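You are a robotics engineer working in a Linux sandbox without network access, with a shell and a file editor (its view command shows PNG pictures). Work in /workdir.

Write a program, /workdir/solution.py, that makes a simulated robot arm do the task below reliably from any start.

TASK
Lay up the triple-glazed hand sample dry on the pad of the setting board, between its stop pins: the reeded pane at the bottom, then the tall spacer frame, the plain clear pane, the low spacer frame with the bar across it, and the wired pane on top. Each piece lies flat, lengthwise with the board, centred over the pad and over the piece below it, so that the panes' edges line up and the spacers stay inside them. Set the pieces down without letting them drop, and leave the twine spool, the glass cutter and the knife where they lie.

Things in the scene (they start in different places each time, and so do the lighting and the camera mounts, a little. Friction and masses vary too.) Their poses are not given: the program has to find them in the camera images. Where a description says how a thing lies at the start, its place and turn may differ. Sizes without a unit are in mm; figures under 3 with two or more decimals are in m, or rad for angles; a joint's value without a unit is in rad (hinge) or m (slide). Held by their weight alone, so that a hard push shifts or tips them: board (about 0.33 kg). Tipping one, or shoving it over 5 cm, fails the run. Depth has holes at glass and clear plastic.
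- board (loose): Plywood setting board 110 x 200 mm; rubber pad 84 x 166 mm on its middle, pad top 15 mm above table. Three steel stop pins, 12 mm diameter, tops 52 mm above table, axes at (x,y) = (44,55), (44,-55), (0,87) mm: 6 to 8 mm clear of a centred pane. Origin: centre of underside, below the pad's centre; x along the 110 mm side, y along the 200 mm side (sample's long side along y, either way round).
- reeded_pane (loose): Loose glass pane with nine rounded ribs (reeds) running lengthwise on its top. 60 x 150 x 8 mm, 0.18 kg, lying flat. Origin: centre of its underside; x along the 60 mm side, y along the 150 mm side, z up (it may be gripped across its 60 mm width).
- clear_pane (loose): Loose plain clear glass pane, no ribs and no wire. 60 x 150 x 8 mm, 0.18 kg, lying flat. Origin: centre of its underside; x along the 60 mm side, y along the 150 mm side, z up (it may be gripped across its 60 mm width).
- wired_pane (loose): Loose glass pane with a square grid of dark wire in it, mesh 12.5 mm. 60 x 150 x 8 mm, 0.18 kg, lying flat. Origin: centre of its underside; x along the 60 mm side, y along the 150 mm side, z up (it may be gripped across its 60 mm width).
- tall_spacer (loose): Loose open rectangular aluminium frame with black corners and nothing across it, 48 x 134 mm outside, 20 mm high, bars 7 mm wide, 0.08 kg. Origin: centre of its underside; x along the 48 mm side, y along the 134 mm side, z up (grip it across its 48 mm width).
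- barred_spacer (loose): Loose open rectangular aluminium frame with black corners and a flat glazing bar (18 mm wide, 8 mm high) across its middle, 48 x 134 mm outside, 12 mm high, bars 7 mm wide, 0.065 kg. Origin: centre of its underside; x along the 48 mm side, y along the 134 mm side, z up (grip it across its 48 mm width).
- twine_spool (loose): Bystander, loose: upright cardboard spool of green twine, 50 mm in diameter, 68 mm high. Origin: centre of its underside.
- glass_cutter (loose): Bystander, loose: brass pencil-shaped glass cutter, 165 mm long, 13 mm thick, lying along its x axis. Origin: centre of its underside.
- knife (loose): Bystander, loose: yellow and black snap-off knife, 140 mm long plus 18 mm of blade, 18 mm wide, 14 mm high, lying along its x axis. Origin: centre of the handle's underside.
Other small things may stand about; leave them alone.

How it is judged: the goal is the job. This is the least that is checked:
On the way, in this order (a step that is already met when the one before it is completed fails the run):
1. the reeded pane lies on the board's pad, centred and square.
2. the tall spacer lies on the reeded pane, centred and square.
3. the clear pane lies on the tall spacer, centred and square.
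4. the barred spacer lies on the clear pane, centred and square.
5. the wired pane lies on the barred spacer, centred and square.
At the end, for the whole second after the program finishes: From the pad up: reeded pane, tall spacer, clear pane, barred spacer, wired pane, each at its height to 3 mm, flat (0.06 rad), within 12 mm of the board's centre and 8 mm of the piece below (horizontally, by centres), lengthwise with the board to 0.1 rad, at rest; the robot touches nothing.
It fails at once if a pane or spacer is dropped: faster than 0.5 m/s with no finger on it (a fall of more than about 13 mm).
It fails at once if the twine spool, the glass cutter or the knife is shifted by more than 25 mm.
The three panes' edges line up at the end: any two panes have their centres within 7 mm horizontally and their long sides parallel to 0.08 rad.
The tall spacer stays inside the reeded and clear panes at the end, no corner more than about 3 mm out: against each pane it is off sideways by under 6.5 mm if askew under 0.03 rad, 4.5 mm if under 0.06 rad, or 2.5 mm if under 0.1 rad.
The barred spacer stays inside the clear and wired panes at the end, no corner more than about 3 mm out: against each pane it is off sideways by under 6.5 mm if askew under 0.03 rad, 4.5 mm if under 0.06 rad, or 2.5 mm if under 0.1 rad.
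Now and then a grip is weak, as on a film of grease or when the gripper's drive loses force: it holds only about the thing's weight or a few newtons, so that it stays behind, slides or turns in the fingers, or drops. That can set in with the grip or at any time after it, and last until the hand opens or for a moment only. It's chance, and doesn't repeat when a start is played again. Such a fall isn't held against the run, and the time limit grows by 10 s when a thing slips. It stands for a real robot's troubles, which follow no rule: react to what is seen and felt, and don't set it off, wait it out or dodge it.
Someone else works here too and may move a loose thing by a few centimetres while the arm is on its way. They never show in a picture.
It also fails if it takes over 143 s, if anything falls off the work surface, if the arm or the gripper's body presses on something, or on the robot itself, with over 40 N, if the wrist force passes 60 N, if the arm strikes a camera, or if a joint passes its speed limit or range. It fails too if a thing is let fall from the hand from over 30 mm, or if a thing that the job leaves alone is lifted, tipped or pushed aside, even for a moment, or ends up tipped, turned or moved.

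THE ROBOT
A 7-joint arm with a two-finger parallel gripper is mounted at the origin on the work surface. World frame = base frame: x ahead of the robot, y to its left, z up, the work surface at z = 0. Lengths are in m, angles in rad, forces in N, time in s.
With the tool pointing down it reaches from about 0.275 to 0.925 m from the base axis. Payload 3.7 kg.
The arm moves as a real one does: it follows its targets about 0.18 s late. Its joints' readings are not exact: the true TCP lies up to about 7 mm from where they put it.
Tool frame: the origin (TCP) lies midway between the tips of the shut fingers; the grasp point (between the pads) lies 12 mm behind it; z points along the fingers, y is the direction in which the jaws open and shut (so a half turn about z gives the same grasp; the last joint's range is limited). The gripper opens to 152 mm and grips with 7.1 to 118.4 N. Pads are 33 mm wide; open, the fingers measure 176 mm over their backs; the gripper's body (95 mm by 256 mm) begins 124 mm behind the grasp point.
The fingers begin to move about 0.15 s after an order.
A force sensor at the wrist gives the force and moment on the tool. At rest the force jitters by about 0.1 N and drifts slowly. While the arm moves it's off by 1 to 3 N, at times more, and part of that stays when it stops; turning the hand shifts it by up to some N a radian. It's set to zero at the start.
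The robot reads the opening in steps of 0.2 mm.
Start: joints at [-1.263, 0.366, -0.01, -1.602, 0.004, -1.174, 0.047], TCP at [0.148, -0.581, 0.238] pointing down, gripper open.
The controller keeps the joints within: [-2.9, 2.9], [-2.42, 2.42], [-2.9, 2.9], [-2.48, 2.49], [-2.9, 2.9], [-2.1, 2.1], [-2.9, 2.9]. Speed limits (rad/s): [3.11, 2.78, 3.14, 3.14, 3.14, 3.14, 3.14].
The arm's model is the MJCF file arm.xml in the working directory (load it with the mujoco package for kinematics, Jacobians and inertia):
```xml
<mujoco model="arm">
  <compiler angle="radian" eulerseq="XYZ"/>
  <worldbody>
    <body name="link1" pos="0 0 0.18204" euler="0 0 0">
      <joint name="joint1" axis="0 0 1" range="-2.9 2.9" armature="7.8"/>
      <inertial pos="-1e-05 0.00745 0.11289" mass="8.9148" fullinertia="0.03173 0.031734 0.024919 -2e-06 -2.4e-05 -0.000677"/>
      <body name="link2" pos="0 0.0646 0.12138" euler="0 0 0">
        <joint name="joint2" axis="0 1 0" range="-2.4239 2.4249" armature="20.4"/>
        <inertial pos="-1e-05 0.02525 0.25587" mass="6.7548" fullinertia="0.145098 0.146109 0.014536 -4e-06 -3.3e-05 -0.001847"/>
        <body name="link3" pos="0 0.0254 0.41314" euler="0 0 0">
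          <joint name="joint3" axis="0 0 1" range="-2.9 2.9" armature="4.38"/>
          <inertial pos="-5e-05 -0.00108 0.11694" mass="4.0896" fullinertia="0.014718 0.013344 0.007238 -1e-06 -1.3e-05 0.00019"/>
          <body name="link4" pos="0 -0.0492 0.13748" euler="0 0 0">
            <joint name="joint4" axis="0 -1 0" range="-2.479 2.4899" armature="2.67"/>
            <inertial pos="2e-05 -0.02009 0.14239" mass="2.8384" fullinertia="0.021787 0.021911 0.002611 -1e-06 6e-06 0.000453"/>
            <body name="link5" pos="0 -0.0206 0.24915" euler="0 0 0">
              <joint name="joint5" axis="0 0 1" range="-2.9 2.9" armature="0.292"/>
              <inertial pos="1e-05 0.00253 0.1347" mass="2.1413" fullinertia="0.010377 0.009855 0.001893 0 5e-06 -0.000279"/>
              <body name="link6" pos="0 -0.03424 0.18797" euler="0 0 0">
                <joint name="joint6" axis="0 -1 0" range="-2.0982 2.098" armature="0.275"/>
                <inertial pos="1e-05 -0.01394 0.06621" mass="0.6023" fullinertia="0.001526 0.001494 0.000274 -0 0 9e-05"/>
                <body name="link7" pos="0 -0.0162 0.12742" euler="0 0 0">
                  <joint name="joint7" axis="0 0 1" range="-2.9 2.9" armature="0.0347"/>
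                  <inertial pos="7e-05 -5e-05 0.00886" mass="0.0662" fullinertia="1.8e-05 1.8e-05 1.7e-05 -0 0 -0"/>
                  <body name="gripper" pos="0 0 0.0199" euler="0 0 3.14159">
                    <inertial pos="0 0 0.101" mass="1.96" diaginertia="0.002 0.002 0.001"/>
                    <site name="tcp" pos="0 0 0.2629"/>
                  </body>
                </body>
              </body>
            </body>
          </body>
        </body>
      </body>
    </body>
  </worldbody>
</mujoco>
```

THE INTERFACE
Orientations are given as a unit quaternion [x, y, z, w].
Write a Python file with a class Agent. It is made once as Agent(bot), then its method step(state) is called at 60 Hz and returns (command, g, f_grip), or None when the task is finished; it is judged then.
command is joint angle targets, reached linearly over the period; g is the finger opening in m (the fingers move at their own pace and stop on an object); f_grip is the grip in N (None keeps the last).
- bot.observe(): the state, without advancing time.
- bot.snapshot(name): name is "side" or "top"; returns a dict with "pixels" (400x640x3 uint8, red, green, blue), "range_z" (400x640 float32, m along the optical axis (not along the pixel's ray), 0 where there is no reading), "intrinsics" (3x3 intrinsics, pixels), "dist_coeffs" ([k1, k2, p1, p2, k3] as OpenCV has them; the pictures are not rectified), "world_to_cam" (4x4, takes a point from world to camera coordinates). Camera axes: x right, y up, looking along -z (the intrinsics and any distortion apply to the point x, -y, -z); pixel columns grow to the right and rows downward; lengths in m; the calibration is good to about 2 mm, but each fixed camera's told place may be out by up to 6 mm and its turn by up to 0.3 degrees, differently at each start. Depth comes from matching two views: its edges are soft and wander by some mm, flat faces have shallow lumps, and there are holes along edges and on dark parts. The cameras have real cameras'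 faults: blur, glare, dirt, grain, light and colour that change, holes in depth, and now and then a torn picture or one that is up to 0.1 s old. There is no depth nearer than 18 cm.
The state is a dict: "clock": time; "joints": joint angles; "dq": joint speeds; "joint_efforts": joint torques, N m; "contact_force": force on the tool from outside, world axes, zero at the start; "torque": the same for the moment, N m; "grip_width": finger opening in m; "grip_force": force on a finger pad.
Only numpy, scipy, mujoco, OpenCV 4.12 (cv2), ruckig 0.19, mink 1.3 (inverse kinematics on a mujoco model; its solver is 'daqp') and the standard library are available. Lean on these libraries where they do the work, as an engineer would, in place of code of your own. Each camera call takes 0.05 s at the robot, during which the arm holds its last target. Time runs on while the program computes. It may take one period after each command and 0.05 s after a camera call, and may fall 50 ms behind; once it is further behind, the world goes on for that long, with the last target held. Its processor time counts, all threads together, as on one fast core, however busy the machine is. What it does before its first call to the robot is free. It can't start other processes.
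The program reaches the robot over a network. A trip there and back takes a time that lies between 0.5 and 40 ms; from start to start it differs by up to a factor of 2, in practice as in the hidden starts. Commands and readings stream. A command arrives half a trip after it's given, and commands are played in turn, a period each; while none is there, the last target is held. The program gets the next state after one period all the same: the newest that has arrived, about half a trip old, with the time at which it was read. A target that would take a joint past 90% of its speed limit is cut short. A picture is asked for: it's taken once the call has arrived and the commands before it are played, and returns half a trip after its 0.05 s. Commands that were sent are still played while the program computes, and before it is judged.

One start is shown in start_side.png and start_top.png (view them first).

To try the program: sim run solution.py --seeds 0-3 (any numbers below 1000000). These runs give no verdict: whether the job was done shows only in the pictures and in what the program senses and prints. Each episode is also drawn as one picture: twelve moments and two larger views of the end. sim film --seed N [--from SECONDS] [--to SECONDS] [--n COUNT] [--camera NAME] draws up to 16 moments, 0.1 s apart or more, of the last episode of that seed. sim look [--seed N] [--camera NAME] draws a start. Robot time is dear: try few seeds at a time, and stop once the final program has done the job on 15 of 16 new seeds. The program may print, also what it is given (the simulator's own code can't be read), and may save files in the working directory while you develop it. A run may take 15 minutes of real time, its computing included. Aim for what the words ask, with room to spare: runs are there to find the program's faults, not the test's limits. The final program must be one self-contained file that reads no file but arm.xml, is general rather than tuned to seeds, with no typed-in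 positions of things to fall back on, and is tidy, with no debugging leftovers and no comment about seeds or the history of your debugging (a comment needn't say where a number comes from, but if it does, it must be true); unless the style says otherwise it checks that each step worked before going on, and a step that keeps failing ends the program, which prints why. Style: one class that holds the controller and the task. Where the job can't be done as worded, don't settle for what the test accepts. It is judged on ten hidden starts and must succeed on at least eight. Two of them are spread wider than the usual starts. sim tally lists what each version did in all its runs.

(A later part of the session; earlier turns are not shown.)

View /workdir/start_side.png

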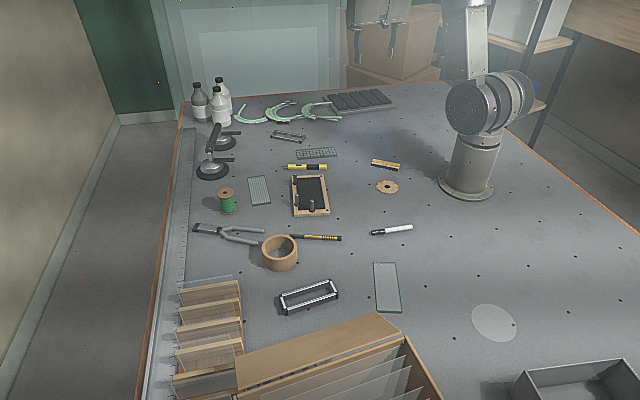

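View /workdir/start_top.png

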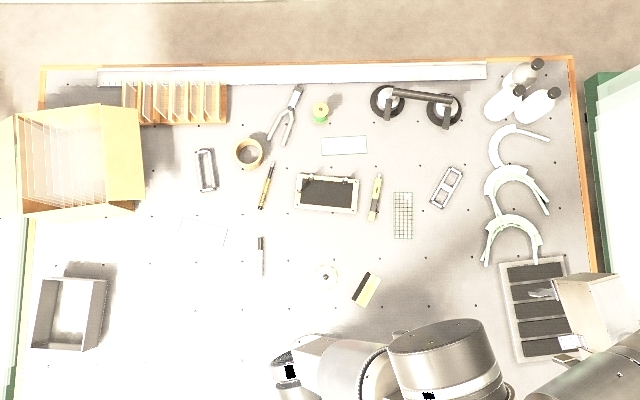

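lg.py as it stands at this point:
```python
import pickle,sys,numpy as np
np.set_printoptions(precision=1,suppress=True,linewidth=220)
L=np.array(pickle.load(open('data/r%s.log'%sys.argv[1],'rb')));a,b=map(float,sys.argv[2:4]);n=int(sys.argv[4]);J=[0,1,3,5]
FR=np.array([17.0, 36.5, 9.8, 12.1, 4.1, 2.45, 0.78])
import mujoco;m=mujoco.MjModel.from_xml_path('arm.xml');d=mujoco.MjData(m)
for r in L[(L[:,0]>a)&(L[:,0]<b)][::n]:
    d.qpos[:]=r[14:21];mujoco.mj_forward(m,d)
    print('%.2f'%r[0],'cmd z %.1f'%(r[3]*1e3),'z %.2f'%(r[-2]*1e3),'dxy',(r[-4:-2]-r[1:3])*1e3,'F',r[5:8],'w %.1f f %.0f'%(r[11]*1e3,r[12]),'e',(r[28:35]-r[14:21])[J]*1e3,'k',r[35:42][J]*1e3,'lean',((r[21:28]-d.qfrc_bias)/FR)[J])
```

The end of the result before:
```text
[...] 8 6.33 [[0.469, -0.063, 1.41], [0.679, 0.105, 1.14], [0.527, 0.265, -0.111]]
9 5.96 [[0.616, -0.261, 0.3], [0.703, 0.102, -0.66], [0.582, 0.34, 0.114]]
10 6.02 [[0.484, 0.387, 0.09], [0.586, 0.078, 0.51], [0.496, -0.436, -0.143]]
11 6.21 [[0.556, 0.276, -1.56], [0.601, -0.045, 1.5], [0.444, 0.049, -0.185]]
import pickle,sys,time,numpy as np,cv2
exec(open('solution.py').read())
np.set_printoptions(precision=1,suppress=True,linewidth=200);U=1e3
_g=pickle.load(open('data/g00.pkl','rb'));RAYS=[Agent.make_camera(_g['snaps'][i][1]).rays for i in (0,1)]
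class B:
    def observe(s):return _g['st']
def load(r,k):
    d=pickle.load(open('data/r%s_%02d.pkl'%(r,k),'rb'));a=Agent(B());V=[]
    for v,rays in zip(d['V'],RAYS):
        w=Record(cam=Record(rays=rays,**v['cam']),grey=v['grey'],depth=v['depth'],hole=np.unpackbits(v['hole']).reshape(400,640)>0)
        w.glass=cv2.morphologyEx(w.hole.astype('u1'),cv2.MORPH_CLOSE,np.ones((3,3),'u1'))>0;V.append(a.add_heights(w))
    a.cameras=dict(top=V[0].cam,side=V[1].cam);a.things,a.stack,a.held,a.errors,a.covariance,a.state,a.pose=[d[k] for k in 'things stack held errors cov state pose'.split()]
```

```bash
cd /workdir && sim run sA.py --seeds 14 > out.txt; grep -v "learn\|errors" out.txt; python - <<'E'
import pickle,glob,os
fs=sorted(glob.glob('data/r????.log'),key=os.path.getmtime)[-4:]
for f in fs: print(f,pickle.load(open(f,'rb'))[2][0])
E
```

```text
seed 14: ran (151.78 s, 1.89 s of it while the program computed)
  peaks (forces smoothed over 0.04 s; joint_speed as a share of its limit): {'wrist_N': 10.76, 'joint_speed': 0.69}
  printed:
    rec 5987
       2.9 s    grip reeded pane at [  352.5  -332.2 -1080.4] off [0. 0.] open 90 tight 0
      16.9 s  reeded pane: it slipped out of the fingers
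      18.2 s    find L2 reeded pane z 0.000 [(0.0, np.float32(0.92)), (0.015, np.float32(0.57))]
      20.5 s    grip reeded pane at [596.9 284.8 231.2] off [-6.2 -0. ] open 78 tight 1
      26.5 s  reeded pane: it lay on the board's edge, and has been pushed off
      28.5 s    find L4 reeded pane z 0.000 [(0.0, np.float32(0.93)), (0.015, np.float32(0.33))]
      30.8 s    grip reeded pane at [565.  267.1 481.6] off [-6.1  0. ] open 78 tight 1
      37.5 s  reeded pane: it lay on the board's edge, and has been pushed off
      39.5 s    find L6 reeded pane z 0.000 [(0.0, np.float32(0.97)), (0.015, np.float32(0.11))]
      41.7 s    grip reeded pane at [544.7 263.3 311.8] off [ -5.2 -12. ] open 80 tight 1
      51.1 s  reeded pane: it slipped out of the fingers
      52.3 s    find L8 reeded pane z 0.000 [(0.0, np.float32(0.97)), (0.015, np.float32(0.0))]
      54.6 s    grip reeded pane at [536.9 259.  220.5] off [ -2.7 -12. ] open 85 tight 1
      72.9 s  reeded pane lies -0.2 mm across, -0.1 mm along, -0.003 rad askew
      75.4 s    grip tall spacer at [  611.1    91.  -1268.5] off [0. 0.] open 64 tight 0
      84.6 s  tall spacer: it slipped out of the fingers
      86.0 s    find L15 tall spacer z 0.023 [(0.0, np.float32(0.6)), (0.023, np.float32(0.9))]
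      86.0 s  tall spacer lies -5.7 mm across, -7.0 mm along, +0.116 rad askew
      88.4 s    grip tall spacer at [655.3 268.9   7.4] off [0. 0.] open 62 tight 0
      91.9 s  tall spacer: it is set aside first, to be gripped afresh
      98.7 s  reeded pane lies -0.2 mm across, -0.1 mm along, -0.002 rad askew
     101.3 s    grip tall spacer at [639.8  59.6  15. ] off [0. 0.] open 64 tight 0
     111.1 s  tall spacer lies -0.2 mm across, +0.3 mm along, -0.003 rad askew
     113.3 s    grip clear pane at [  418.3   281.7 -1292.3] off [0. 0.] open 76 tight 0
     123.7 s  clear pane lies +0.2 mm across, -0.2 mm along, -0.005 rad askew
     126.4 s    grip barred spacer at [ 521.4 -105.7  756.9] off [0. 0.] open 67 tight 0
     137.0 s  barred spacer lies +0.2 mm across, -0.5 mm along, +0.003 rad askew
     139.2 s    grip wired pane at [ 501.9 -432.4  852.8] off [0. 0.] open 82 tight 0
     150.0 s  wired pane lies -0.2 mm across, +0.0 mm along, -0.004 rad askew
     150.0 s  the sample is laid up
seed 14 drawn, picture: /workdir/pics/film_43_14.png
1 run
data/r3515.log 1.175
data/r2616.log 1.125
data/r1246.log 1.0667
data/r5987.log 1.2167
```

```bash
cd /workdir && python lg.py 5987 45 51.5 12; sim film --seed 14 --from 22 --to 52 --n 16
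```

```text
45.01 cmd z 11.7 z 12.48 dxy [-0.1  0.3] F [-0.1  0.4  0.1] w 80.0 f 0 e [ 0.3  1.2 -0.4  1.6] k [ 0.  0. -0.  0.] lean [ 0.2  1.  -1.   1. ]
45.21 cmd z 10.9 z 11.68 dxy [-0.1  0.3] F [ 0.1  0.4 -0.1] w 80.0 f 0 e [ 0.3  1.2 -0.4  1.6] k [ 0.  0. -0.  0.] lean [ 0.3  1.  -1.   1. ]
45.41 cmd z 10.1 z 10.88 dxy [-0.1  0.2] F [0.1 0.4 0.4] w 80.0 f 0 e [ 0.3  1.2 -0.4  1.6] k [ 0.  0. -0.  0.] lean [ 0.3  1.  -1.   1. ]
45.61 cmd z 9.3 z 10.08 dxy [-0.1  0.3] F [0.  0.2 0. ] w 80.0 f 0 e [ 0.3  1.2 -0.4  1.6] k [ 0.  0. -0.  0.] lean [ 0.3  1.  -1.   1. ]
45.81 cmd z 8.5 z 9.28 dxy [-0.1  0.3] F [0.4 0.4 0.5] w 80.0 f 0 e [ 0.3  1.2 -0.4  1.6] k [ 0.  0. -0.  0.] lean [ 0.4  1.  -1.   1. ]
46.01 cmd z 7.7 z 8.48 dxy [-0.1  0.2] F [0.1 0.2 0.3] w 80.0 f 0 e [ 0.3  1.2 -0.4  1.6] k [ 0.  0. -0.  0.] lean [ 0.4  1.  -1.   1. ]
46.21 cmd z 6.9 z 7.67 dxy [-0.1  0.2] F [0.2 0.2 0.2] w 80.0 f 0 e [ 0.3  1.2 -0.4  1.6] k [-0.  0. -0.  0.] lean [ 0.5  1.  -1.   1. ]
46.41 cmd z 6.1 z 6.88 dxy [-0.1  0.2] F [ 0.2  0.2 -0.1] w 80.0 f 0 e [ 0.3  1.2 -0.4  1.6] k [-0.  0. -0.  0.] lean [ 0.5  1.  -1.   1. ]
46.61 cmd z 5.3 z 6.08 dxy [-0.1  0.2] F [ 0.1  0.2 -0. ] w 80.0 f 0 e [ 0.3  1.2 -0.4  1.6] k [-0.  0. -0.  0.] lean [ 0.6  1.  -1.   1. ]
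46.81 cmd z 4.5 z 5.28 dxy [-0.1  0.2] F [ 0.2 -0.1  0. ] w 80.0 f 0 e [ 0.3  1.2 -0.4  1.6] k [-0.  0. -0.  0.] lean [ 0.6  1.  -1.   1. ]
47.01 cmd z 3.7 z 4.48 dxy [-0.1  0.2] F [ 0.1  0.1 -0.4] w 80.0 f 0 e [ 0.3  1.2 -0.4  1.6] k [-0.  0. -0.  0.] lean [ 0.7  1.  -1.   1. ]
47.21 cmd z 2.9 z 3.67 dxy [-0.1  0.3] F [ 0.  -0.  -0.2] w 80.0 f 0 e [ 0.3  1.2 -0.4  1.6] k [ 0.  0. -0.  0.] lean [ 0.7  1.  -1.   1. ]
47.41 cmd z 2.1 z 2.91 dxy [ 0.1 -0. ] F [ 0.3 -0.8  0. ] w 80.0 f 0 e [ 0.3  1.2 -0.4  1.6] k [ 0.  0. -0.  0.] lean [ 0.8  1.  -1.   1. ]
47.61 cmd z 1.3 z 2.13 dxy [ 0.1 -0. ] F [ 0.1 -0.2  0.1] w 80.0 f 0 e [ 0.3  1.2 -0.4  1.6] k [-0.  0. -0.  0.] lean [ 0.8  1.  -1.   1. ]
47.81 cmd z 0.5 z 1.33 dxy [ 0.1 -0.1] F [ 0.2 -0.1  0.1] w 80.0 f 0 e [ 0.3  1.2 -0.4  1.6] k [-0.  0. -0.  0.] lean [ 0.8  1.  -1.   1. ]
48.01 cmd z -0.3 z 0.53 dxy [ 0.1 -0. ] F [ 0.2  0.1 -0.1] w 80.0 f 0 e [ 0.3  1.2 -0.4  1.6] k [-0.  0. -0.  0.] lean [ 0.9  1.  -1.   1. ]
48.21 cmd z -1.1 z -0.28 dxy [ 0.1 -0. ] F [ 0.3 -0.  -0.1] w 80.0 f 0 e [ 0.3  1.2 -0.4  1.6] k [-0.  0. -0.  0.] lean [ 0.9  1.  -1.   1. ]
48.41 cmd z -1.9 z -1.08 dxy [ 0.1 -0. ] F [ 0.1 -0.  -0.2] w 80.0 f 0 e [ 0.3  1.2 -0.4  1.6] k [-0.  0. -0.  0.] lean [ 1.  1. -1.  1.]
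48.61 cmd z -0.1 z -0.09 dxy [ 0.1 -0. ] F [-1.   0.1  9.3] w 80.0 f 5 e [ 0.1  0.7  1.7 -2.6] k [-2.8  4.2 10.2 -6.2] lean [ 1.   0.2 -0.8  0.8]
48.81 cmd z 7.3 z -0.09 dxy [ 0.1 -0.1] F [-1.  -0.   9.4] w 80.0 f 5 e [  0.1  -9.9   5.2 -16.7] k [-1.1 -5.   4.1 -2.5] lean [ 0.6 -0.5  0.6 -0.9]
49.01 cmd z 9.8 z 1.71 dxy [-3.4 -1.9] F [-0.  -0.4 -0.2] w 80.0 f 0 e [  0.1 -10.5   6.5  -9.9] k [-0.5 -2.   1.7 -1. ] lean [ 0.8 -1.2  1.4 -0.9]
49.21 cmd z 7.8 z 7.79 dxy [-0.6 -0.4] F [0.9 0.6 1.1] w 80.0 f 0 e [0.1 0.3 0.8 0.6] k [-0.2  8.3 -8.8  5.2] lean [ 0.7 -0.3  0.9 -0.6]
49.41 cmd z 2.6 z 7.77 dxy [-0.4 -0.8] F [-0.6 -0.   0.1] w 80.0 f 0 e [ 0.1  7.9 -1.7 10.5] k [-0.1  3.3 -3.5  2.1] lean [ 0.7  1.3 -0.7  1.2]
49.61 cmd z 1.8 z 3.81 dxy [ 1.3 -0.2] F [ 1.4  0.4 -0.1] w 80.0 f 0 e [ 0.1  2.3 -2.   2.5] k [-0.   1.3 -1.4  0.8] lean [ 0.7  0.9 -1.2  0.9]
49.81 cmd z 1.8 z 1.44 dxy [-0.1 -1. ] F [-0.  -0.1 -0.4] w 80.0 f 0 e [ 0.1 -0.6  0.3  0.3] k [-0.   0.5 -0.6  0.3] lean [ 0.8  1.  -1.   1. ]
50.01 cmd z 1.8 z 1.44 dxy [-0.  -0.9] F [ 0.1  0.  -0.2] w 80.0 f 0 e [ 0.1 -0.6  0.3 -0.1] k [-0.   0.2 -0.2  0.1] lean [ 0.8  0.9 -1.   1. ]
50.21 cmd z 1.8 z 1.45 dxy [ 0.2 -0.8] F [0.3 0.3 0.7] w 60.0 f 18 e [ 0.1 -0.6  0.3 -0.6] k [-0.   0.1 -0.1  0.1] lean [ 0.8  0.9 -1.   0.8]
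50.41 cmd z 4.6 z 1.43 dxy [ 0.2 -0.8] F [ 0.1  0.  -0.5] w 59.8 f 18 e [ 0.2 -4.7  1.7 -6.1] k [ 0.4 -9.7  9.7 -5.9] lean [ 0.9  0.5 -0.8  0.5]
50.61 cmd z 28.2 z 4.22 dxy [-1.5 -1.6] F [-0.  -0.  -3.1] w 59.8 f 18 e [  0.2 -33.8  13.6 -43.6] k [ 0.2 -3.9  3.9 -2.4] lean [ 0.9 -1.7  1.4 -1.1]
50.81 cmd z 65.8 z 29.26 dxy [ 0.3 -0.7] F [ 0.1  0.9 -0.9] w 49.7 f 0 e [  0.2 -49.4  23.1 -71.5] k [ 0.1 -1.6  1.6 -1. ] lean [ 1.  -1.4  1.2 -1.2]
51.01 cmd z 84.1 z 64.04 dxy [ 1.  -0.4] F [-0.   0.9  0.6] w 45.1 f 0 e [  0.1 -25.   16.1 -43.7] k [ 0.  -0.6  0.6 -0.4] lean [ 1.  -0.7  1.1 -1. ]
51.21 cmd z 85.5 z 82.52 dxy [ 2.2 -1.4] F [-0.6  0.3  0.9] w 45.1 f 0 e [ 2.6 -4.2  1.6 -8.6] k [  0.5  -0.3 -10.6  -0.2] lean [ 1.  -0.6  1.  -1. ]
51.41 cmd z 103.5 z 85.59 dxy [ 43.  -32.6] F [ 2.8 -1.4 -0.9] w 45.1 f 0 e [ 83.9 -54.8 -42.9 -11.9] k [ 0.2 -0.1 -4.3 -0.1] lean [ 2.3 -1.9 -1.5 -1.2]
picture: /workdir/pics/part_1_14.png
```

```bash
cd /workdir && python lg.py 5987 50.3 50.85 1 | cut -c1-95
```

View /workdir/pics/part_1_14.png

```text
50.31 cmd z 1.8 z 1.45 dxy [ 0.2 -0.8] F [0.1 0.1 0.8] w 60.0 f 18 e [ 0.2 -0.6  0.3 -0.7] k [ 
50.33 cmd z 1.9 z 1.44 dxy [ 0.2 -0.8] F [0.2 0.2 0.9] w 60.0 f 18 e [ 0.2 -0.7  0.4 -0.8] k [ 
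50.34 cmd z 2.1 z 1.45 dxy [ 0.2 -0.8] F [ 0.  -0.7  0.5] w 59.8 f 18 e [ 0.2 -1.   0.4 -1.2] k
50.36 cmd z 2.5 z 1.44 dxy [ 0.2 -0.8] F [ 0.1 -0.3 -0.3] w 59.8 f 18 e [ 0.2 -1.6  0.7 -1.9] k
50.38 cmd z 3.0 z 1.43 dxy [ 0.2 -0.8] F [ 0.2 -0.1 -0.4] w 59.8 f 18 e [ 0.2 -2.4  0.9 -3. ] k
50.39 cmd z 3.8 z 1.43 dxy [ 0.2 -0.8] F [ 0.   0.1 -0.5] w 59.8 f 18 e [ 0.2 -3.4  1.3 -4.4] k
50.41 cmd z 4.6 z 1.43 dxy [ 0.2 -0.8] F [ 0.1  0.  -0.5] w 59.8 f 18 e [ 0.2 -4.7  1.7 -6.1] k
50.42 cmd z 5.7 z 1.43 dxy [ 0.2 -0.8] F [ 0.1 -0.2 -0.5] w 59.8 f 18 e [ 0.2 -6.2  2.2 -8.1] k
50.44 cmd z 6.9 z 1.44 dxy [ 0.2 -0.8] F [ 0.2 -0.1 -0.5] w 59.8 f 18 e [  0.2  -8.    2.7 -10.
50.46 cmd z 8.3 z 1.44 dxy [ 0.2 -0.8] F [ 0.1 -0.  -0.5] w 59.8 f 18 e [  0.2 -10.    3.4 -13.
50.48 cmd z 9.8 z 1.44 dxy [ 0.2 -0.8] F [-0.  -0.1 -0.5] w 59.8 f 18 e [  0.2 -12.2   4.2 -16.
50.49 cmd z 11.6 z 1.44 dxy [ 0.2 -0.8] F [ 0.2 -0.2 -0.6] w 59.8 f 18 e [  0.2 -14.7   5.  -19
50.51 cmd z 13.4 z 1.44 dxy [ 0.2 -0.8] F [ 0.4  0.2 -1.8] w 59.8 f 18 e [  0.2 -17.4   6.  -23
50.52 cmd z 15.5 z 1.53 dxy [ 0.1 -0.8] F [ 1.   0.7 -3.1] w 59.8 f 18 e [  0.2 -20.1   7.1 -26
50.54 cmd z 17.7 z 1.78 dxy [-0.  -0.9] F [ 1.6  0.8 -2.7] w 59.8 f 18 e [  0.2 -22.9   8.2 -30
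50.56 cmd z 20.1 z 2.14 dxy [-0.4 -1.1] F [ 0.8  0.8 -2.6] w 59.8 f 18 e [  0.2 -25.7   9.5 -33
50.58 cmd z 22.6 z 2.64 dxy [-0.7 -1.2] F [ 1.4  0.9 -3.1] w 59.8 f 18 e [  0.2 -28.4  10.9 -37
50.59 cmd z 25.4 z 3.32 dxy [-1.1 -1.5] F [ 0.2  0.4 -3.2] w 59.8 f 18 e [  0.2 -31.1  12.3 -40
50.61 cmd z 28.2 z 4.22 dxy [-1.5 -1.6] F [-0.  -0.  -3.1] w 59.8 f 18 e [  0.2 -33.8  13.6 -43
50.62 cmd z 31.3 z 5.33 dxy [-1.6 -1.7] F [ 0.3 -0.  -2.1] w 59.8 f 18 e [  0.2 -36.4  14.8 -46
50.64 cmd z 34.5 z 6.63 dxy [-1.7 -1.8] F [ 0.2  0.3 -2.1] w 59.8 f 18 e [  0.2 -39.   16.  -50
50.66 cmd z 37.8 z 8.13 dxy [-1.6 -1.7] F [ 0.1  0.2 -2.3] w 59.8 f 18 e [  0.2 -41.4  17.1 -53
50.67 cmd z 41.1 z 9.82 dxy [-1.5 -1.7] F [ 0.5 -0.1 -2.9] w 59.8 f 18 e [  0.2 -43.6  18.1 -57
50.69 cmd z 44.5 z 11.68 dxy [-1.4 -1.6] F [-0.1  0.7 -3.7] w 59.6 f 18 e [  0.2 -45.6  19.1 -6
50.71 cmd z 47.8 z 13.72 dxy [-1.2 -1.5] F [-0.6  0.8 -2.9] w 59.6 f 18 e [  0.2 -47.2  20.  -6
50.73 cmd z 51.1 z 15.92 dxy [-0.9 -1.4] F [-0.7  0.8 -2.1] w 59.3 f 18 e [  0.2 -48.6  20.9 -6
50.74 cmd z 54.4 z 18.29 dxy [-0.7 -1.3] F [-0.3  1.1 -2. ] w 59.1 f 18 e [  0.2 -49.6  21.6 -6
50.76 cmd z 57.5 z 20.82 dxy [-0.5 -1.1] F [ 0.4  0.7 -1. ] w 58.4 f 15 e [  0.2 -50.2  22.3 -6
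50.77 cmd z 60.4 z 23.51 dxy [-0.2 -1. ] F [1.3 1.2 1.1] w 54.3 f 0 e [  0.2 -50.4  22.7 -71.1]
50.79 cmd z 63.2 z 26.32 dxy [ 0.1 -0.9] F [0.5 0.7 0.7] w 51.5 f 0 e [  0.2 -50.1  23.  -71.6]
50.81 cmd z 65.8 z 29.26 dxy [ 0.3 -0.7] F [ 0.1  0.9 -0.9] w 49.7 f 0 e [  0.2 -49.4  23.1 -71
50.83 cmd z 68.3 z 32.27 dxy [ 0.4 -0.7] F [-0.1  0.5 -0.9] w 48.3 f 0 e [  0.2 -48.4  23.1 -70
50.84 cmd z 70.5 z 35.33 dxy [ 0.6 -0.6] F [ 0.3  0.9 -0.4] w 47.4 f 0 e [  0.2 -47.1  23.  -70
```

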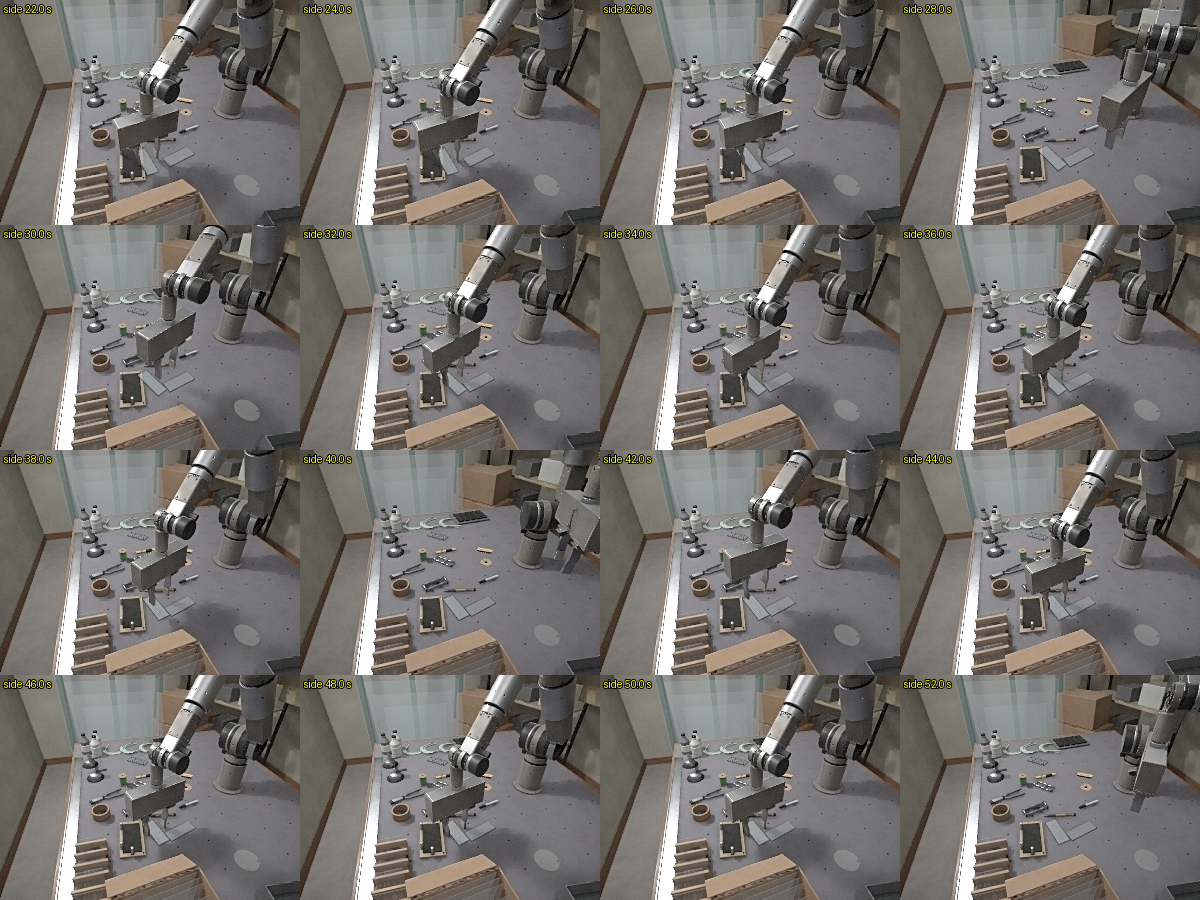

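```bash
cd /workdir && awk 'length>120{print FILENAME": "FNR": "length}' solution.py; python -m pyflakes solution.py 2>&1 | head; python - <<'E'
import re
s=open('solution.py').read()
for n in sorted(set(re.findall(r'def (\w+)',s))|set(re.findall(r'\b[A-Z][A-Z_]{2,}\b',s))|set(re.findall(r'self\.(\w+)',s))):
    if len(re.findall(r'\b'+n+r'\b',s))<2: print('once',n)
E
grep -n -i "seed\|debug" solution.py; sim run solution.py --seeds 20-23
```

```text
once MORPH_CLOSE
once __init__
seed 20: ran (90.52 s, 1.27 s of it while the program computed)
  peaks (forces smoothed over 0.04 s; joint_speed as a share of its limit): {'wrist_N': 17.74, 'joint_speed': 0.7}; upsets: ['reeded_pane was moved 26 mm at 1.9 s']
  printed:
       3.0 s  reeded pane: it has been moved
      23.4 s  reeded pane lies -0.1 mm across, -0.6 mm along, -0.003 rad askew
      39.3 s  tall spacer lies +0.4 mm across, -0.8 mm along, +0.001 rad askew
      51.3 s  clear pane lies +0.5 mm across, -0.2 mm along, -0.001 rad askew
      64.8 s  barred spacer lies +3.7 mm across, -0.5 mm along, -0.007 rad askew
      75.8 s  barred spacer lies -0.8 mm across, -0.4 mm along, +0.006 rad askew
      88.7 s  wired pane lies +1.3 mm across, -0.2 mm along, +0.006 rad askew
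      88.7 s  the sample is laid up
seed 21: ran (88.74 s, 1.13 s of it while the program computed)
  peaks (forces smoothed over 0.04 s; joint_speed as a share of its limit): {'wrist_N': 13.02, 'joint_speed': 0.69}
  printed:
      11.3 s  reeded pane: it has shifted in the fingers, and is set aside to be gripped afresh
      34.5 s  reeded pane lies +0.3 mm across, -0.2 mm along, -0.000 rad askew
      48.0 s  tall spacer lies +0.1 mm across, +0.3 mm along, +0.000 rad askew
      63.0 s  clear pane lies +0.6 mm across, -0.1 mm along, +0.004 rad askew
      74.2 s  barred spacer lies -0.4 mm across, -0.5 mm along, -0.001 rad askew
      86.9 s  wired pane lies +0.2 mm across, +0.6 mm along, -0.006 rad askew
      86.9 s  the sample is laid up
seed 22: ran (88.43 s, 1.31 s of it while the program computed)
  peaks (forces smoothed over 0.04 s; joint_speed as a share of its limit): {'wrist_N': 13.88, 'joint_speed': 0.7}
  printed:
      10.2 s  reeded pane: it slipped out of the fingers
      33.0 s  reeded pane lies +0.3 mm across, -0.3 mm along, -0.005 rad askew
      48.6 s  tall spacer lies +0.9 mm across, -0.7 mm along, +0.006 rad askew
      61.2 s  clear pane lies -0.2 mm across, +0.0 mm along, +0.003 rad askew
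      73.7 s  barred spacer lies +0.2 mm across, -0.0 mm along, +0.003 rad askew
      86.7 s  wired pane lies +0.1 mm across, +0.5 mm along, +0.003 rad askew
      86.7 s  the sample is laid up
seed 23: ran (78.9 s, 1.19 s of it while the program computed)
  peaks (forces smoothed over 0.04 s; joint_speed as a share of its limit): {'wrist_N': 11.39, 'joint_speed': 0.69}; upsets: ['reeded_pane was moved 27 mm at 2.2 s']
  printed:
       3.3 s  reeded pane: it has been moved
      24.7 s  reeded pane lies -0.4 mm across, +0.3 mm along, -0.010 rad askew
      37.8 s  tall spacer lies -0.1 mm across, -1.8 mm along, -0.002 rad askew
      50.1 s  clear pane lies -0.6 mm across, +0.3 mm along, +0.004 rad askew
      63.8 s  barred spacer lies +0.2 mm across, +0.0 mm along, +0.003 rad askew
      77.1 s  wired pane lies -0.4 mm across, -1.0 mm along, -0.001 rad askew
      77.1 s  the sample is laid up
seed 20 drawn, picture: /workdir/pics/film_47_20.png
seed 21 drawn, picture: /workdir/pics/film_47_21.png
seed 22 drawn, picture: /workdir/pics/film_47_22.png
seed 23 drawn, picture: /workdir/pics/film_47_23.png
4 run
```

View /workdir/pics/film_47_20.png

```bash
cd /workdir && sim run solution.py --seeds 24-27
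```

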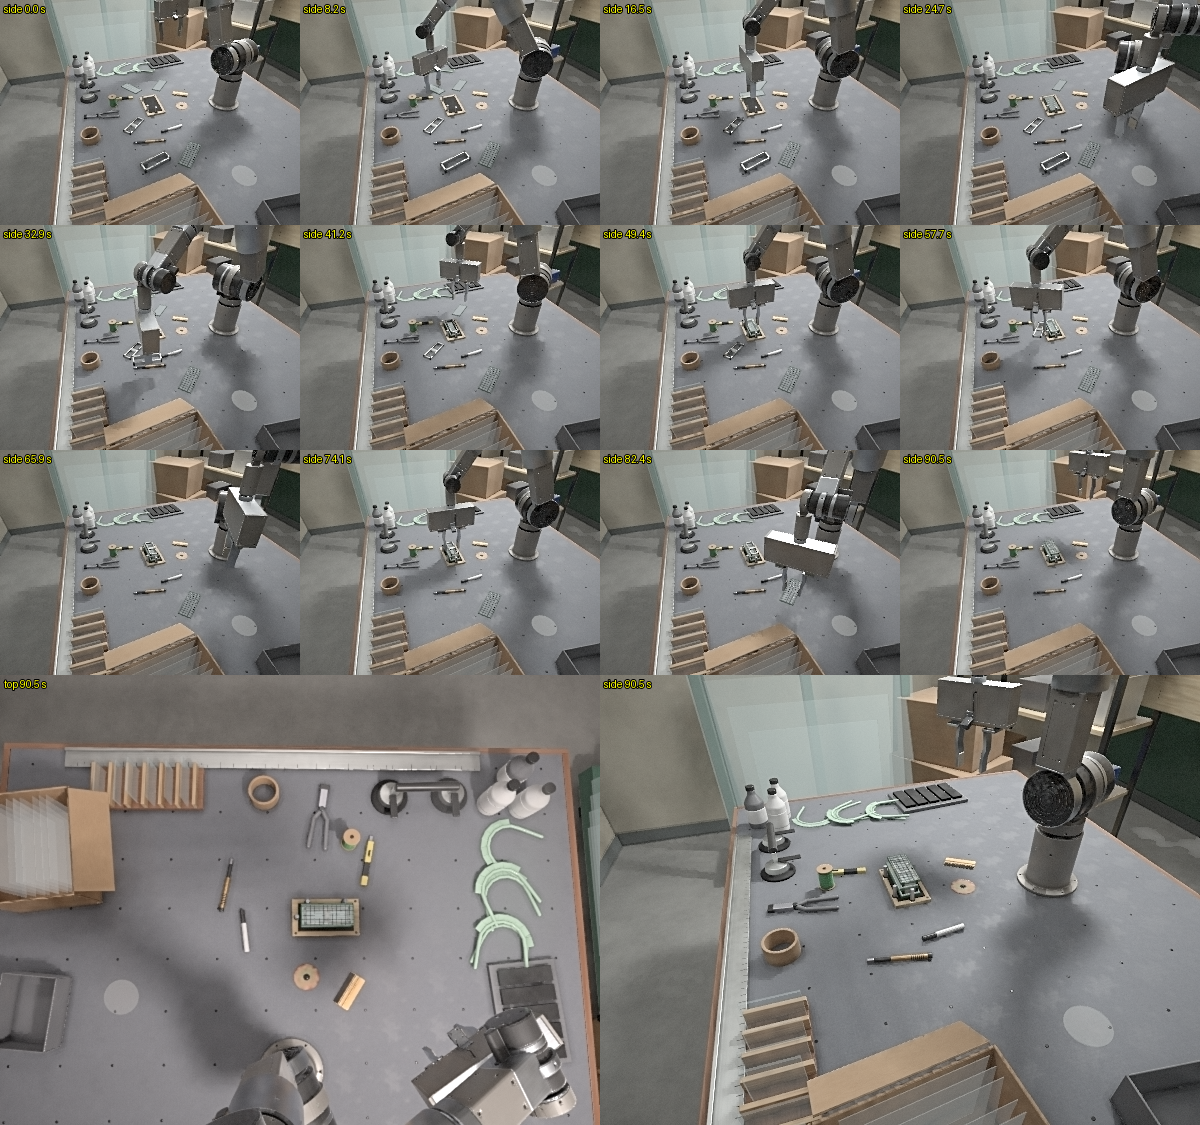

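```text
seed 24: ran (106.98 s, 1.47 s of it while the program computed)
  peaks (forces smoothed over 0.04 s; joint_speed as a share of its limit): {'wrist_N': 12.71, 'joint_speed': 0.69}; upsets: ['reeded_pane was moved 35 mm at 2.3 s']
  printed:
       3.3 s  reeded pane: it has been moved
      17.9 s  reeded pane: it has shifted in the fingers, and is set aside to be gripped afresh
      41.6 s  reeded pane lies -0.0 mm across, -0.1 mm along, +0.003 rad askew
      53.6 s  tall spacer lies -0.3 mm across, +0.8 mm along, +0.002 rad askew
      59.2 s  clear pane: it slipped out of the fingers
      60.5 s  tall spacer lies -0.3 mm across, +0.7 mm along, +0.002 rad askew
      78.3 s  clear pane lies +0.1 mm across, +1.1 mm along, -0.002 rad askew
      91.5 s  barred spacer lies -0.1 mm across, +1.1 mm along, +0.002 rad askew
     105.2 s  wired pane lies +0.4 mm across, +1.2 mm along, -0.005 rad askew
     105.2 s  the sample is laid up
seed 25: ran (74.55 s, 1.09 s of it while the program computed)
  peaks (forces smoothed over 0.04 s; joint_speed as a share of its limit): {'wrist_N': 18.38, 'joint_speed': 0.71}
  printed:
      22.4 s  reeded pane lies -0.8 mm across, +1.0 mm along, +0.007 rad askew
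      34.8 s  tall spacer lies +0.2 mm across, -0.5 mm along, -0.004 rad askew
      48.0 s  clear pane lies +0.2 mm across, +0.9 mm along, +0.001 rad askew
      60.2 s  barred spacer lies +0.1 mm across, -0.9 mm along, -0.004 rad askew
      72.8 s  wired pane lies -0.3 mm across, +0.3 mm along, -0.003 rad askew
      72.8 s  the sample is laid up
seed 26: ran (75.67 s, 1.11 s of it while the program computed)
  peaks (forces smoothed over 0.04 s; joint_speed as a share of its limit): {'wrist_N': 10.56, 'joint_speed': 0.71}
  printed:
      21.4 s  reeded pane lies +0.1 mm across, +2.2 mm along, +0.006 rad askew
      35.1 s  tall spacer lies -0.2 mm across, +2.8 mm along, -0.008 rad askew
      47.7 s  clear pane lies -0.1 mm across, -0.8 mm along, -0.001 rad askew
      60.5 s  barred spacer lies +0.1 mm across, +1.4 mm along, -0.001 rad askew
      73.9 s  wired pane lies +0.2 mm across, +0.1 mm along, +0.004 rad askew
      73.9 s  the sample is laid up
seed 27: ran (79.24 s, 1.18 s of it while the program computed)
  peaks (forces smoothed over 0.04 s; joint_speed as a share of its limit): {'wrist_N': 14.56, 'joint_speed': 0.69}; upsets: ['reeded_pane was moved 32 mm at 2.9 s']
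  printed:
       3.9 s  reeded pane: it has been moved
      25.2 s  reeded pane lies -0.5 mm across, -1.3 mm along, -0.000 rad askew
      40.3 s  tall spacer lies +0.8 mm across, -1.9 mm along, +0.011 rad askew
      53.3 s  clear pane lies -0.0 mm across, -1.4 mm along, +0.005 rad askew
      64.6 s  barred spacer lies -0.2 mm across, +0.0 mm along, +0.002 rad askew
      77.4 s  wired pane lies +0.0 mm across, +0.3 mm along, +0.005 rad askew
      77.4 s  the sample is laid up
seed 24 drawn, picture: /workdir/pics/film_51_24.png
seed 25 drawn, picture: /workdir/pics/film_51_25.png
seed 26 drawn, picture: /workdir/pics/film_51_26.png
seed 27 drawn, picture: /workdir/pics/film_51_27.png
4 run
```

```bash
cd /workdir && sim run solution.py --seeds 28-31
```

```text
seed 28: ran (93.62 s, 1.32 s of it while the program computed)
  peaks (forces smoothed over 0.04 s; joint_speed as a share of its limit): {'wrist_N': 10.88, 'joint_speed': 0.69}
  printed:
      21.9 s  reeded pane lies -0.3 mm across, +1.3 mm along, -0.003 rad askew
      35.1 s  tall spacer lies +0.0 mm across, -0.4 mm along, -0.004 rad askew
      48.4 s  clear pane lies -0.2 mm across, -0.4 mm along, +0.005 rad askew
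      57.5 s  barred spacer: it slipped out of the fingers
      58.9 s  clear pane lies -0.2 mm across, -0.2 mm along, +0.004 rad askew
      77.9 s  barred spacer lies -1.0 mm across, -0.5 mm along, +0.002 rad askew
      91.8 s  wired pane lies -0.3 mm across, +0.2 mm along, +0.002 rad askew
      91.8 s  the sample is laid up
seed 29: ran (87.01 s, 1.21 s of it while the program computed)
  peaks (forces smoothed over 0.04 s; joint_speed as a share of its limit): {'wrist_N': 14.52, 'joint_speed': 0.7}
  printed:
      22.2 s  reeded pane lies +0.5 mm across, -0.1 mm along, +0.002 rad askew
      35.2 s  tall spacer lies +0.2 mm across, -0.6 mm along, -0.003 rad askew
      48.0 s  clear pane lies +0.7 mm across, +1.0 mm along, -0.002 rad askew
      53.6 s  barred spacer: it slipped out of the fingers
      54.9 s  clear pane lies +0.8 mm across, +1.0 mm along, -0.003 rad askew
      71.9 s  barred spacer lies +0.3 mm across, -0.5 mm along, +0.002 rad askew
      85.2 s  wired pane lies -0.0 mm across, -0.6 mm along, -0.001 rad askew
      85.2 s  the sample is laid up
seed 30: ran (79.83 s, 1.12 s of it while the program computed)
  peaks (forces smoothed over 0.04 s; joint_speed as a share of its limit): {'wrist_N': 13.47, 'joint_speed': 0.69}
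  printed:
      21.8 s  reeded pane lies +0.3 mm across, +0.1 mm along, -0.004 rad askew
      37.6 s  tall spacer lies -0.1 mm across, -0.8 mm along, +0.005 rad askew
      50.0 s  clear pane lies -0.5 mm across, -0.7 mm along, -0.003 rad askew
      65.0 s  barred spacer lies +0.5 mm across, +0.8 mm along, -0.002 rad askew
      78.0 s  wired pane lies +0.0 mm across, -0.5 mm along, -0.000 rad askew
      78.0 s  the sample is laid up
seed 31: ran (78.38 s, 1.27 s of it while the program computed)
  peaks (forces smoothed over 0.04 s; joint_speed as a share of its limit): {'wrist_N': 11.8, 'joint_speed': 0.69}; upsets: ['reeded_pane was moved 18 mm at 2.2 s']
  printed:
       3.1 s  reeded pane: it has been moved
      24.5 s  reeded pane lies +0.7 mm across, -0.2 mm along, +0.002 rad askew
      37.3 s  tall spacer lies -0.3 mm across, -0.7 mm along, -0.001 rad askew
      52.6 s  clear pane lies +0.2 mm across, -1.0 mm along, -0.013 rad askew
      63.7 s  barred spacer lies -0.0 mm across, -1.3 mm along, -0.002 rad askew
      76.6 s  wired pane lies +0.2 mm across, -0.5 mm along, -0.002 rad askew
      76.6 s  the sample is laid up
seed 28 drawn, picture: /workdir/pics/film_55_28.png
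seed 29 drawn, picture: /workdir/pics/film_55_29.png
seed 30 drawn, picture: /workdir/pics/film_55_30.png
seed 31 drawn, picture: /workdir/pics/film_55_31.png
4 run
```

```bash
cd /workdir && sim tally | tail -3; sim film --seed 28 --from 55 --to 58 --n 16
```

```text
version 12, sC.py: 1 runs, on seeds 14; peak wrist force 12 N, highest fall 0 mm, largest shift of a thing to be left alone 0 mm
version 13, sA.py: 1 runs, on seeds 14; peak wrist force 11 N, highest fall 4 mm, largest shift of a thing to be left alone 0 mm
version 14, solution.py as it stands: 12 runs, on seeds 20-31; peak wrist force 18 N, highest fall 0 mm, largest shift of a thing to be left alone 0 mm
picture: /workdir/pics/part_2_28.png
```

View /workdir/pics/part_2_28.png

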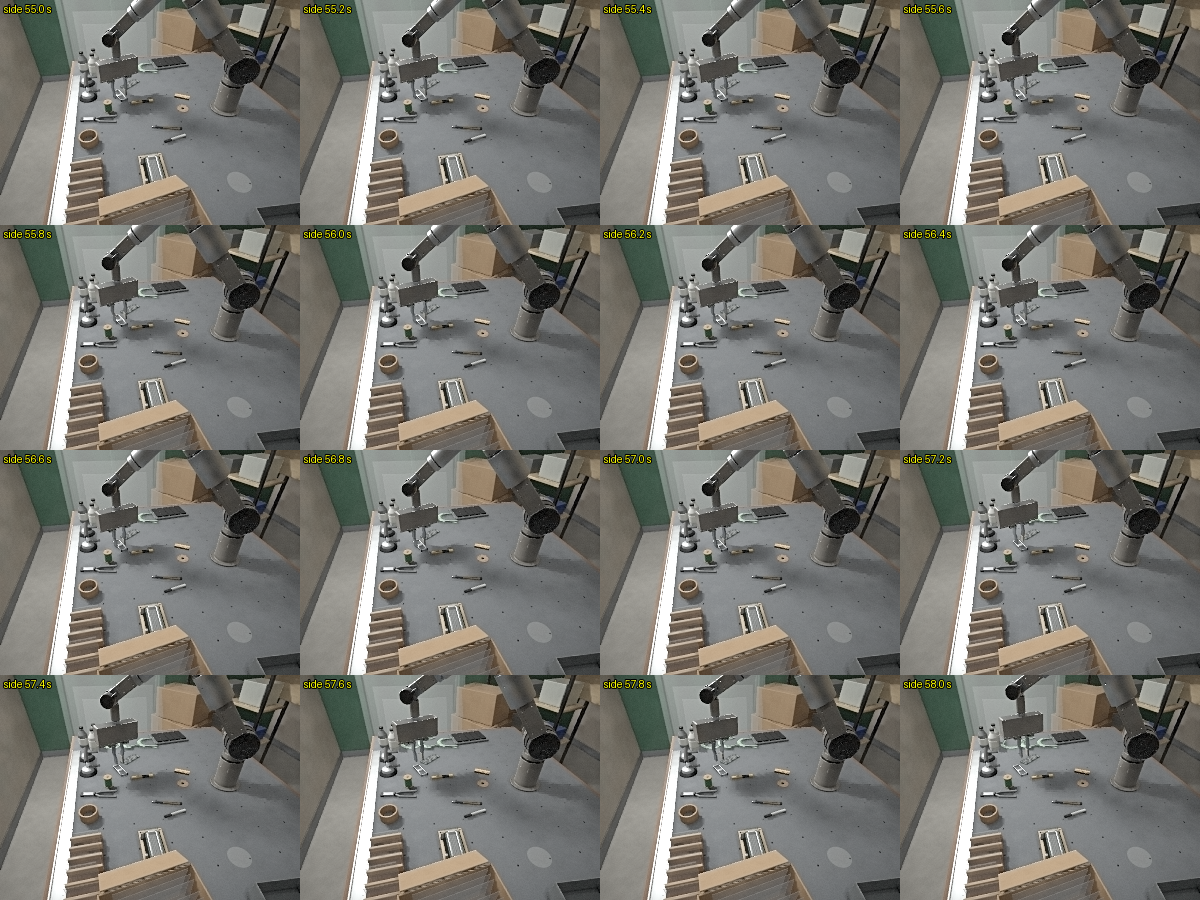

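```bash
cd /workdir && sim run solution.py --seeds 32-35; sim tally | tail -2
```

```text
seed 32: ran (93.29 s, 1.23 s of it while the program computed)
  peaks (forces smoothed over 0.04 s; joint_speed as a share of its limit): {'wrist_N': 12.87, 'joint_speed': 0.69}
  printed:
      10.0 s  reeded pane: it has shifted in the fingers, and is set aside to be gripped afresh
      37.1 s  reeded pane lies +0.2 mm across, +0.1 mm along, +0.000 rad askew
      53.2 s  tall spacer lies -0.7 mm across, -0.8 mm along, -0.005 rad askew
      67.2 s  clear pane lies +0.3 mm across, +0.3 mm along, -0.008 rad askew
      78.6 s  barred spacer lies -0.0 mm across, -0.2 mm along, +0.003 rad askew
      91.5 s  wired pane lies +0.1 mm across, -0.1 mm along, -0.002 rad askew
      91.5 s  the sample is laid up
seed 33: ran (78.23 s, 1.19 s of it while the program computed)
  peaks (forces smoothed over 0.04 s; joint_speed as a share of its limit): {'wrist_N': 18.13, 'joint_speed': 0.7}; upsets: ['reeded_pane was moved 18 mm at 3.2 s']
  printed:
       4.0 s  reeded pane: it has been moved
      26.9 s  reeded pane lies +0.8 mm across, +0.5 mm along, -0.005 rad askew
      38.7 s  tall spacer lies +0.5 mm across, +0.7 mm along, -0.007 rad askew
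      51.6 s  clear pane lies +0.6 mm across, -0.0 mm along, -0.006 rad askew
      63.9 s  barred spacer lies +0.7 mm across, +1.0 mm along, -0.004 rad askew
      76.4 s  wired pane lies +0.1 mm across, -0.1 mm along, -0.004 rad askew
      76.4 s  the sample is laid up
seed 34: ran (74.92 s, 1.07 s of it while the program computed)
  peaks (forces smoothed over 0.04 s; joint_speed as a share of its limit): {'wrist_N': 15.17, 'joint_speed': 0.7}
  printed:
      20.3 s  reeded pane lies -0.1 mm across, -1.0 mm along, -0.002 rad askew
      33.7 s  tall spacer lies -0.0 mm across, -0.5 mm along, -0.003 rad askew
      50.0 s  clear pane lies +0.4 mm across, -1.5 mm along, +0.010 rad askew
      61.0 s  barred spacer lies -0.2 mm across, -0.4 mm along, -0.003 rad askew
      73.2 s  wired pane lies -0.0 mm across, -0.2 mm along, +0.002 rad askew
      73.2 s  the sample is laid up
seed 35: ran (102.42 s, 1.43 s of it while the program computed)
  peaks (forces smoothed over 0.04 s; joint_speed as a share of its limit): {'wrist_N': 14.47, 'joint_speed': 0.71}; upsets: ['reeded_pane was moved 22 mm at 2.3 s']
  printed:
       3.4 s  reeded pane: it has been moved
      24.6 s  reeded pane lies -0.0 mm across, -0.1 mm along, +0.002 rad askew
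      37.6 s  tall spacer lies -0.6 mm across, +1.6 mm along, +0.005 rad askew
      50.3 s  clear pane lies +0.3 mm across, -0.5 mm along, +0.001 rad askew
      63.4 s  barred spacer lies -0.1 mm across, +0.6 mm along, +0.001 rad askew
      69.3 s  wired pane: it slipped out of the fingers
      70.5 s  barred spacer lies +0.1 mm across, +0.5 mm along, +0.004 rad askew
      81.4 s  wired pane: it slipped out of the fingers
      82.6 s  barred spacer lies +0.0 mm across, +0.5 mm along, +0.005 rad askew
     100.6 s  wired pane lies +0.1 mm across, -0.1 mm along, +0.002 rad askew
     100.6 s  the sample is laid up
seed 32 drawn, picture: /workdir/pics/film_59_32.png
seed 33 drawn, picture: /workdir/pics/film_59_33.png
seed 34 drawn, picture: /workdir/pics/film_59_34.png
seed 35 drawn, picture: /workdir/pics/film_59_35.png
4 run
version 13, sA.py: 1 runs, on seeds 14; peak wrist force 11 N, highest fall 4 mm, largest shift of a thing to be left alone 0 mm
version 14, solution.py as it stands: 16 runs, on seeds 20-35; peak wrist force 18 N, highest fall 0 mm, largest shift of a thing to be left alone 0 mm
```

```bash
cd /workdir && python - <<'E'
import cv2,glob,numpy as np
ims=[]
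for s in range(20,36):
    f=max(glob.glob('pics/film_*_%d.png'%s));im=cv2.imread(f)[675+60:675+380,600+40:600+440].copy()
    cv2.putText(im,str(s),(5,25),0,.9,(0,255,255),2);ims.append(im)
cv2.imwrite('pics/ends.png',np.vstack([np.hstack(ims[i:i+4]) for i in range(0,16,4)]))
E
sim film --seed 35 --from 25 --to 25.1 --n 1; sim film --seed 28 --from 22.3 --to 22.4 --n 1
```

View /workdir/pics/ends.png

```text
picture: /workdir/pics/part_3_35.png
picture: /workdir/pics/part_4_28.png
```

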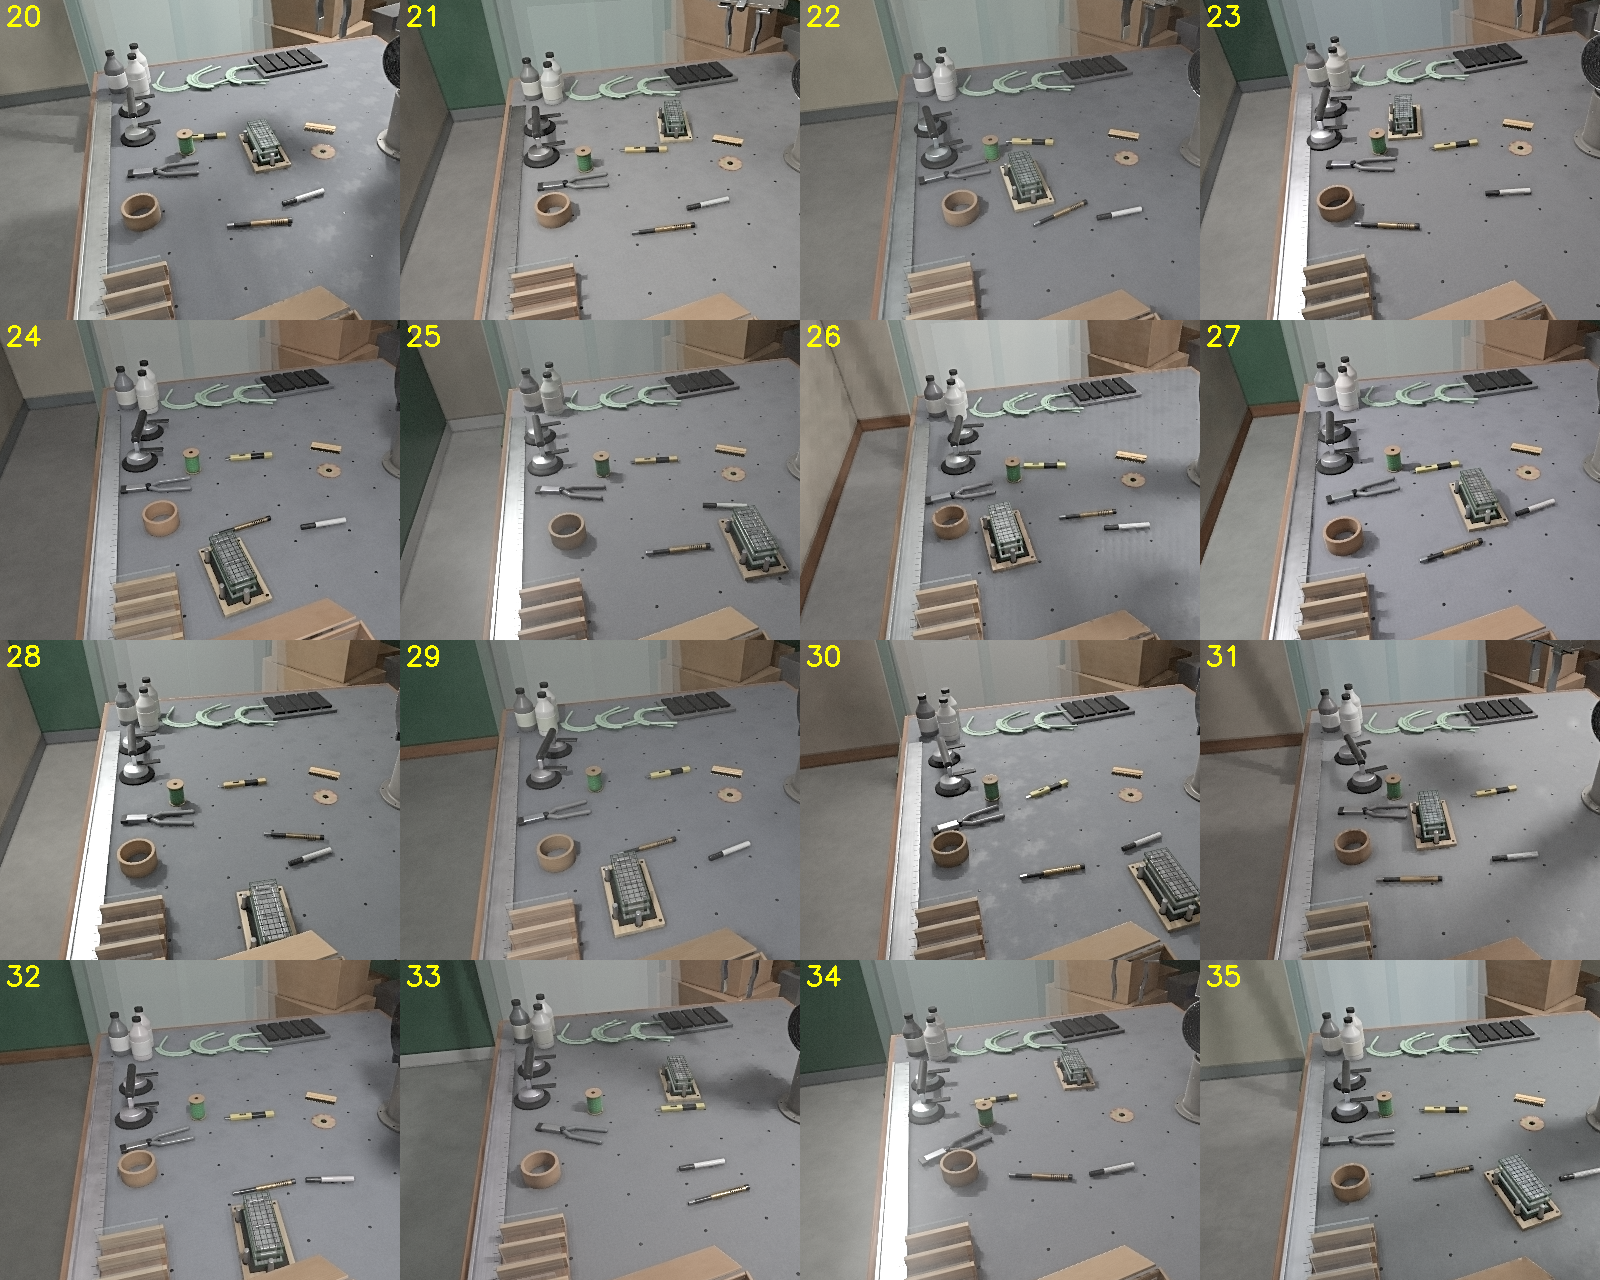

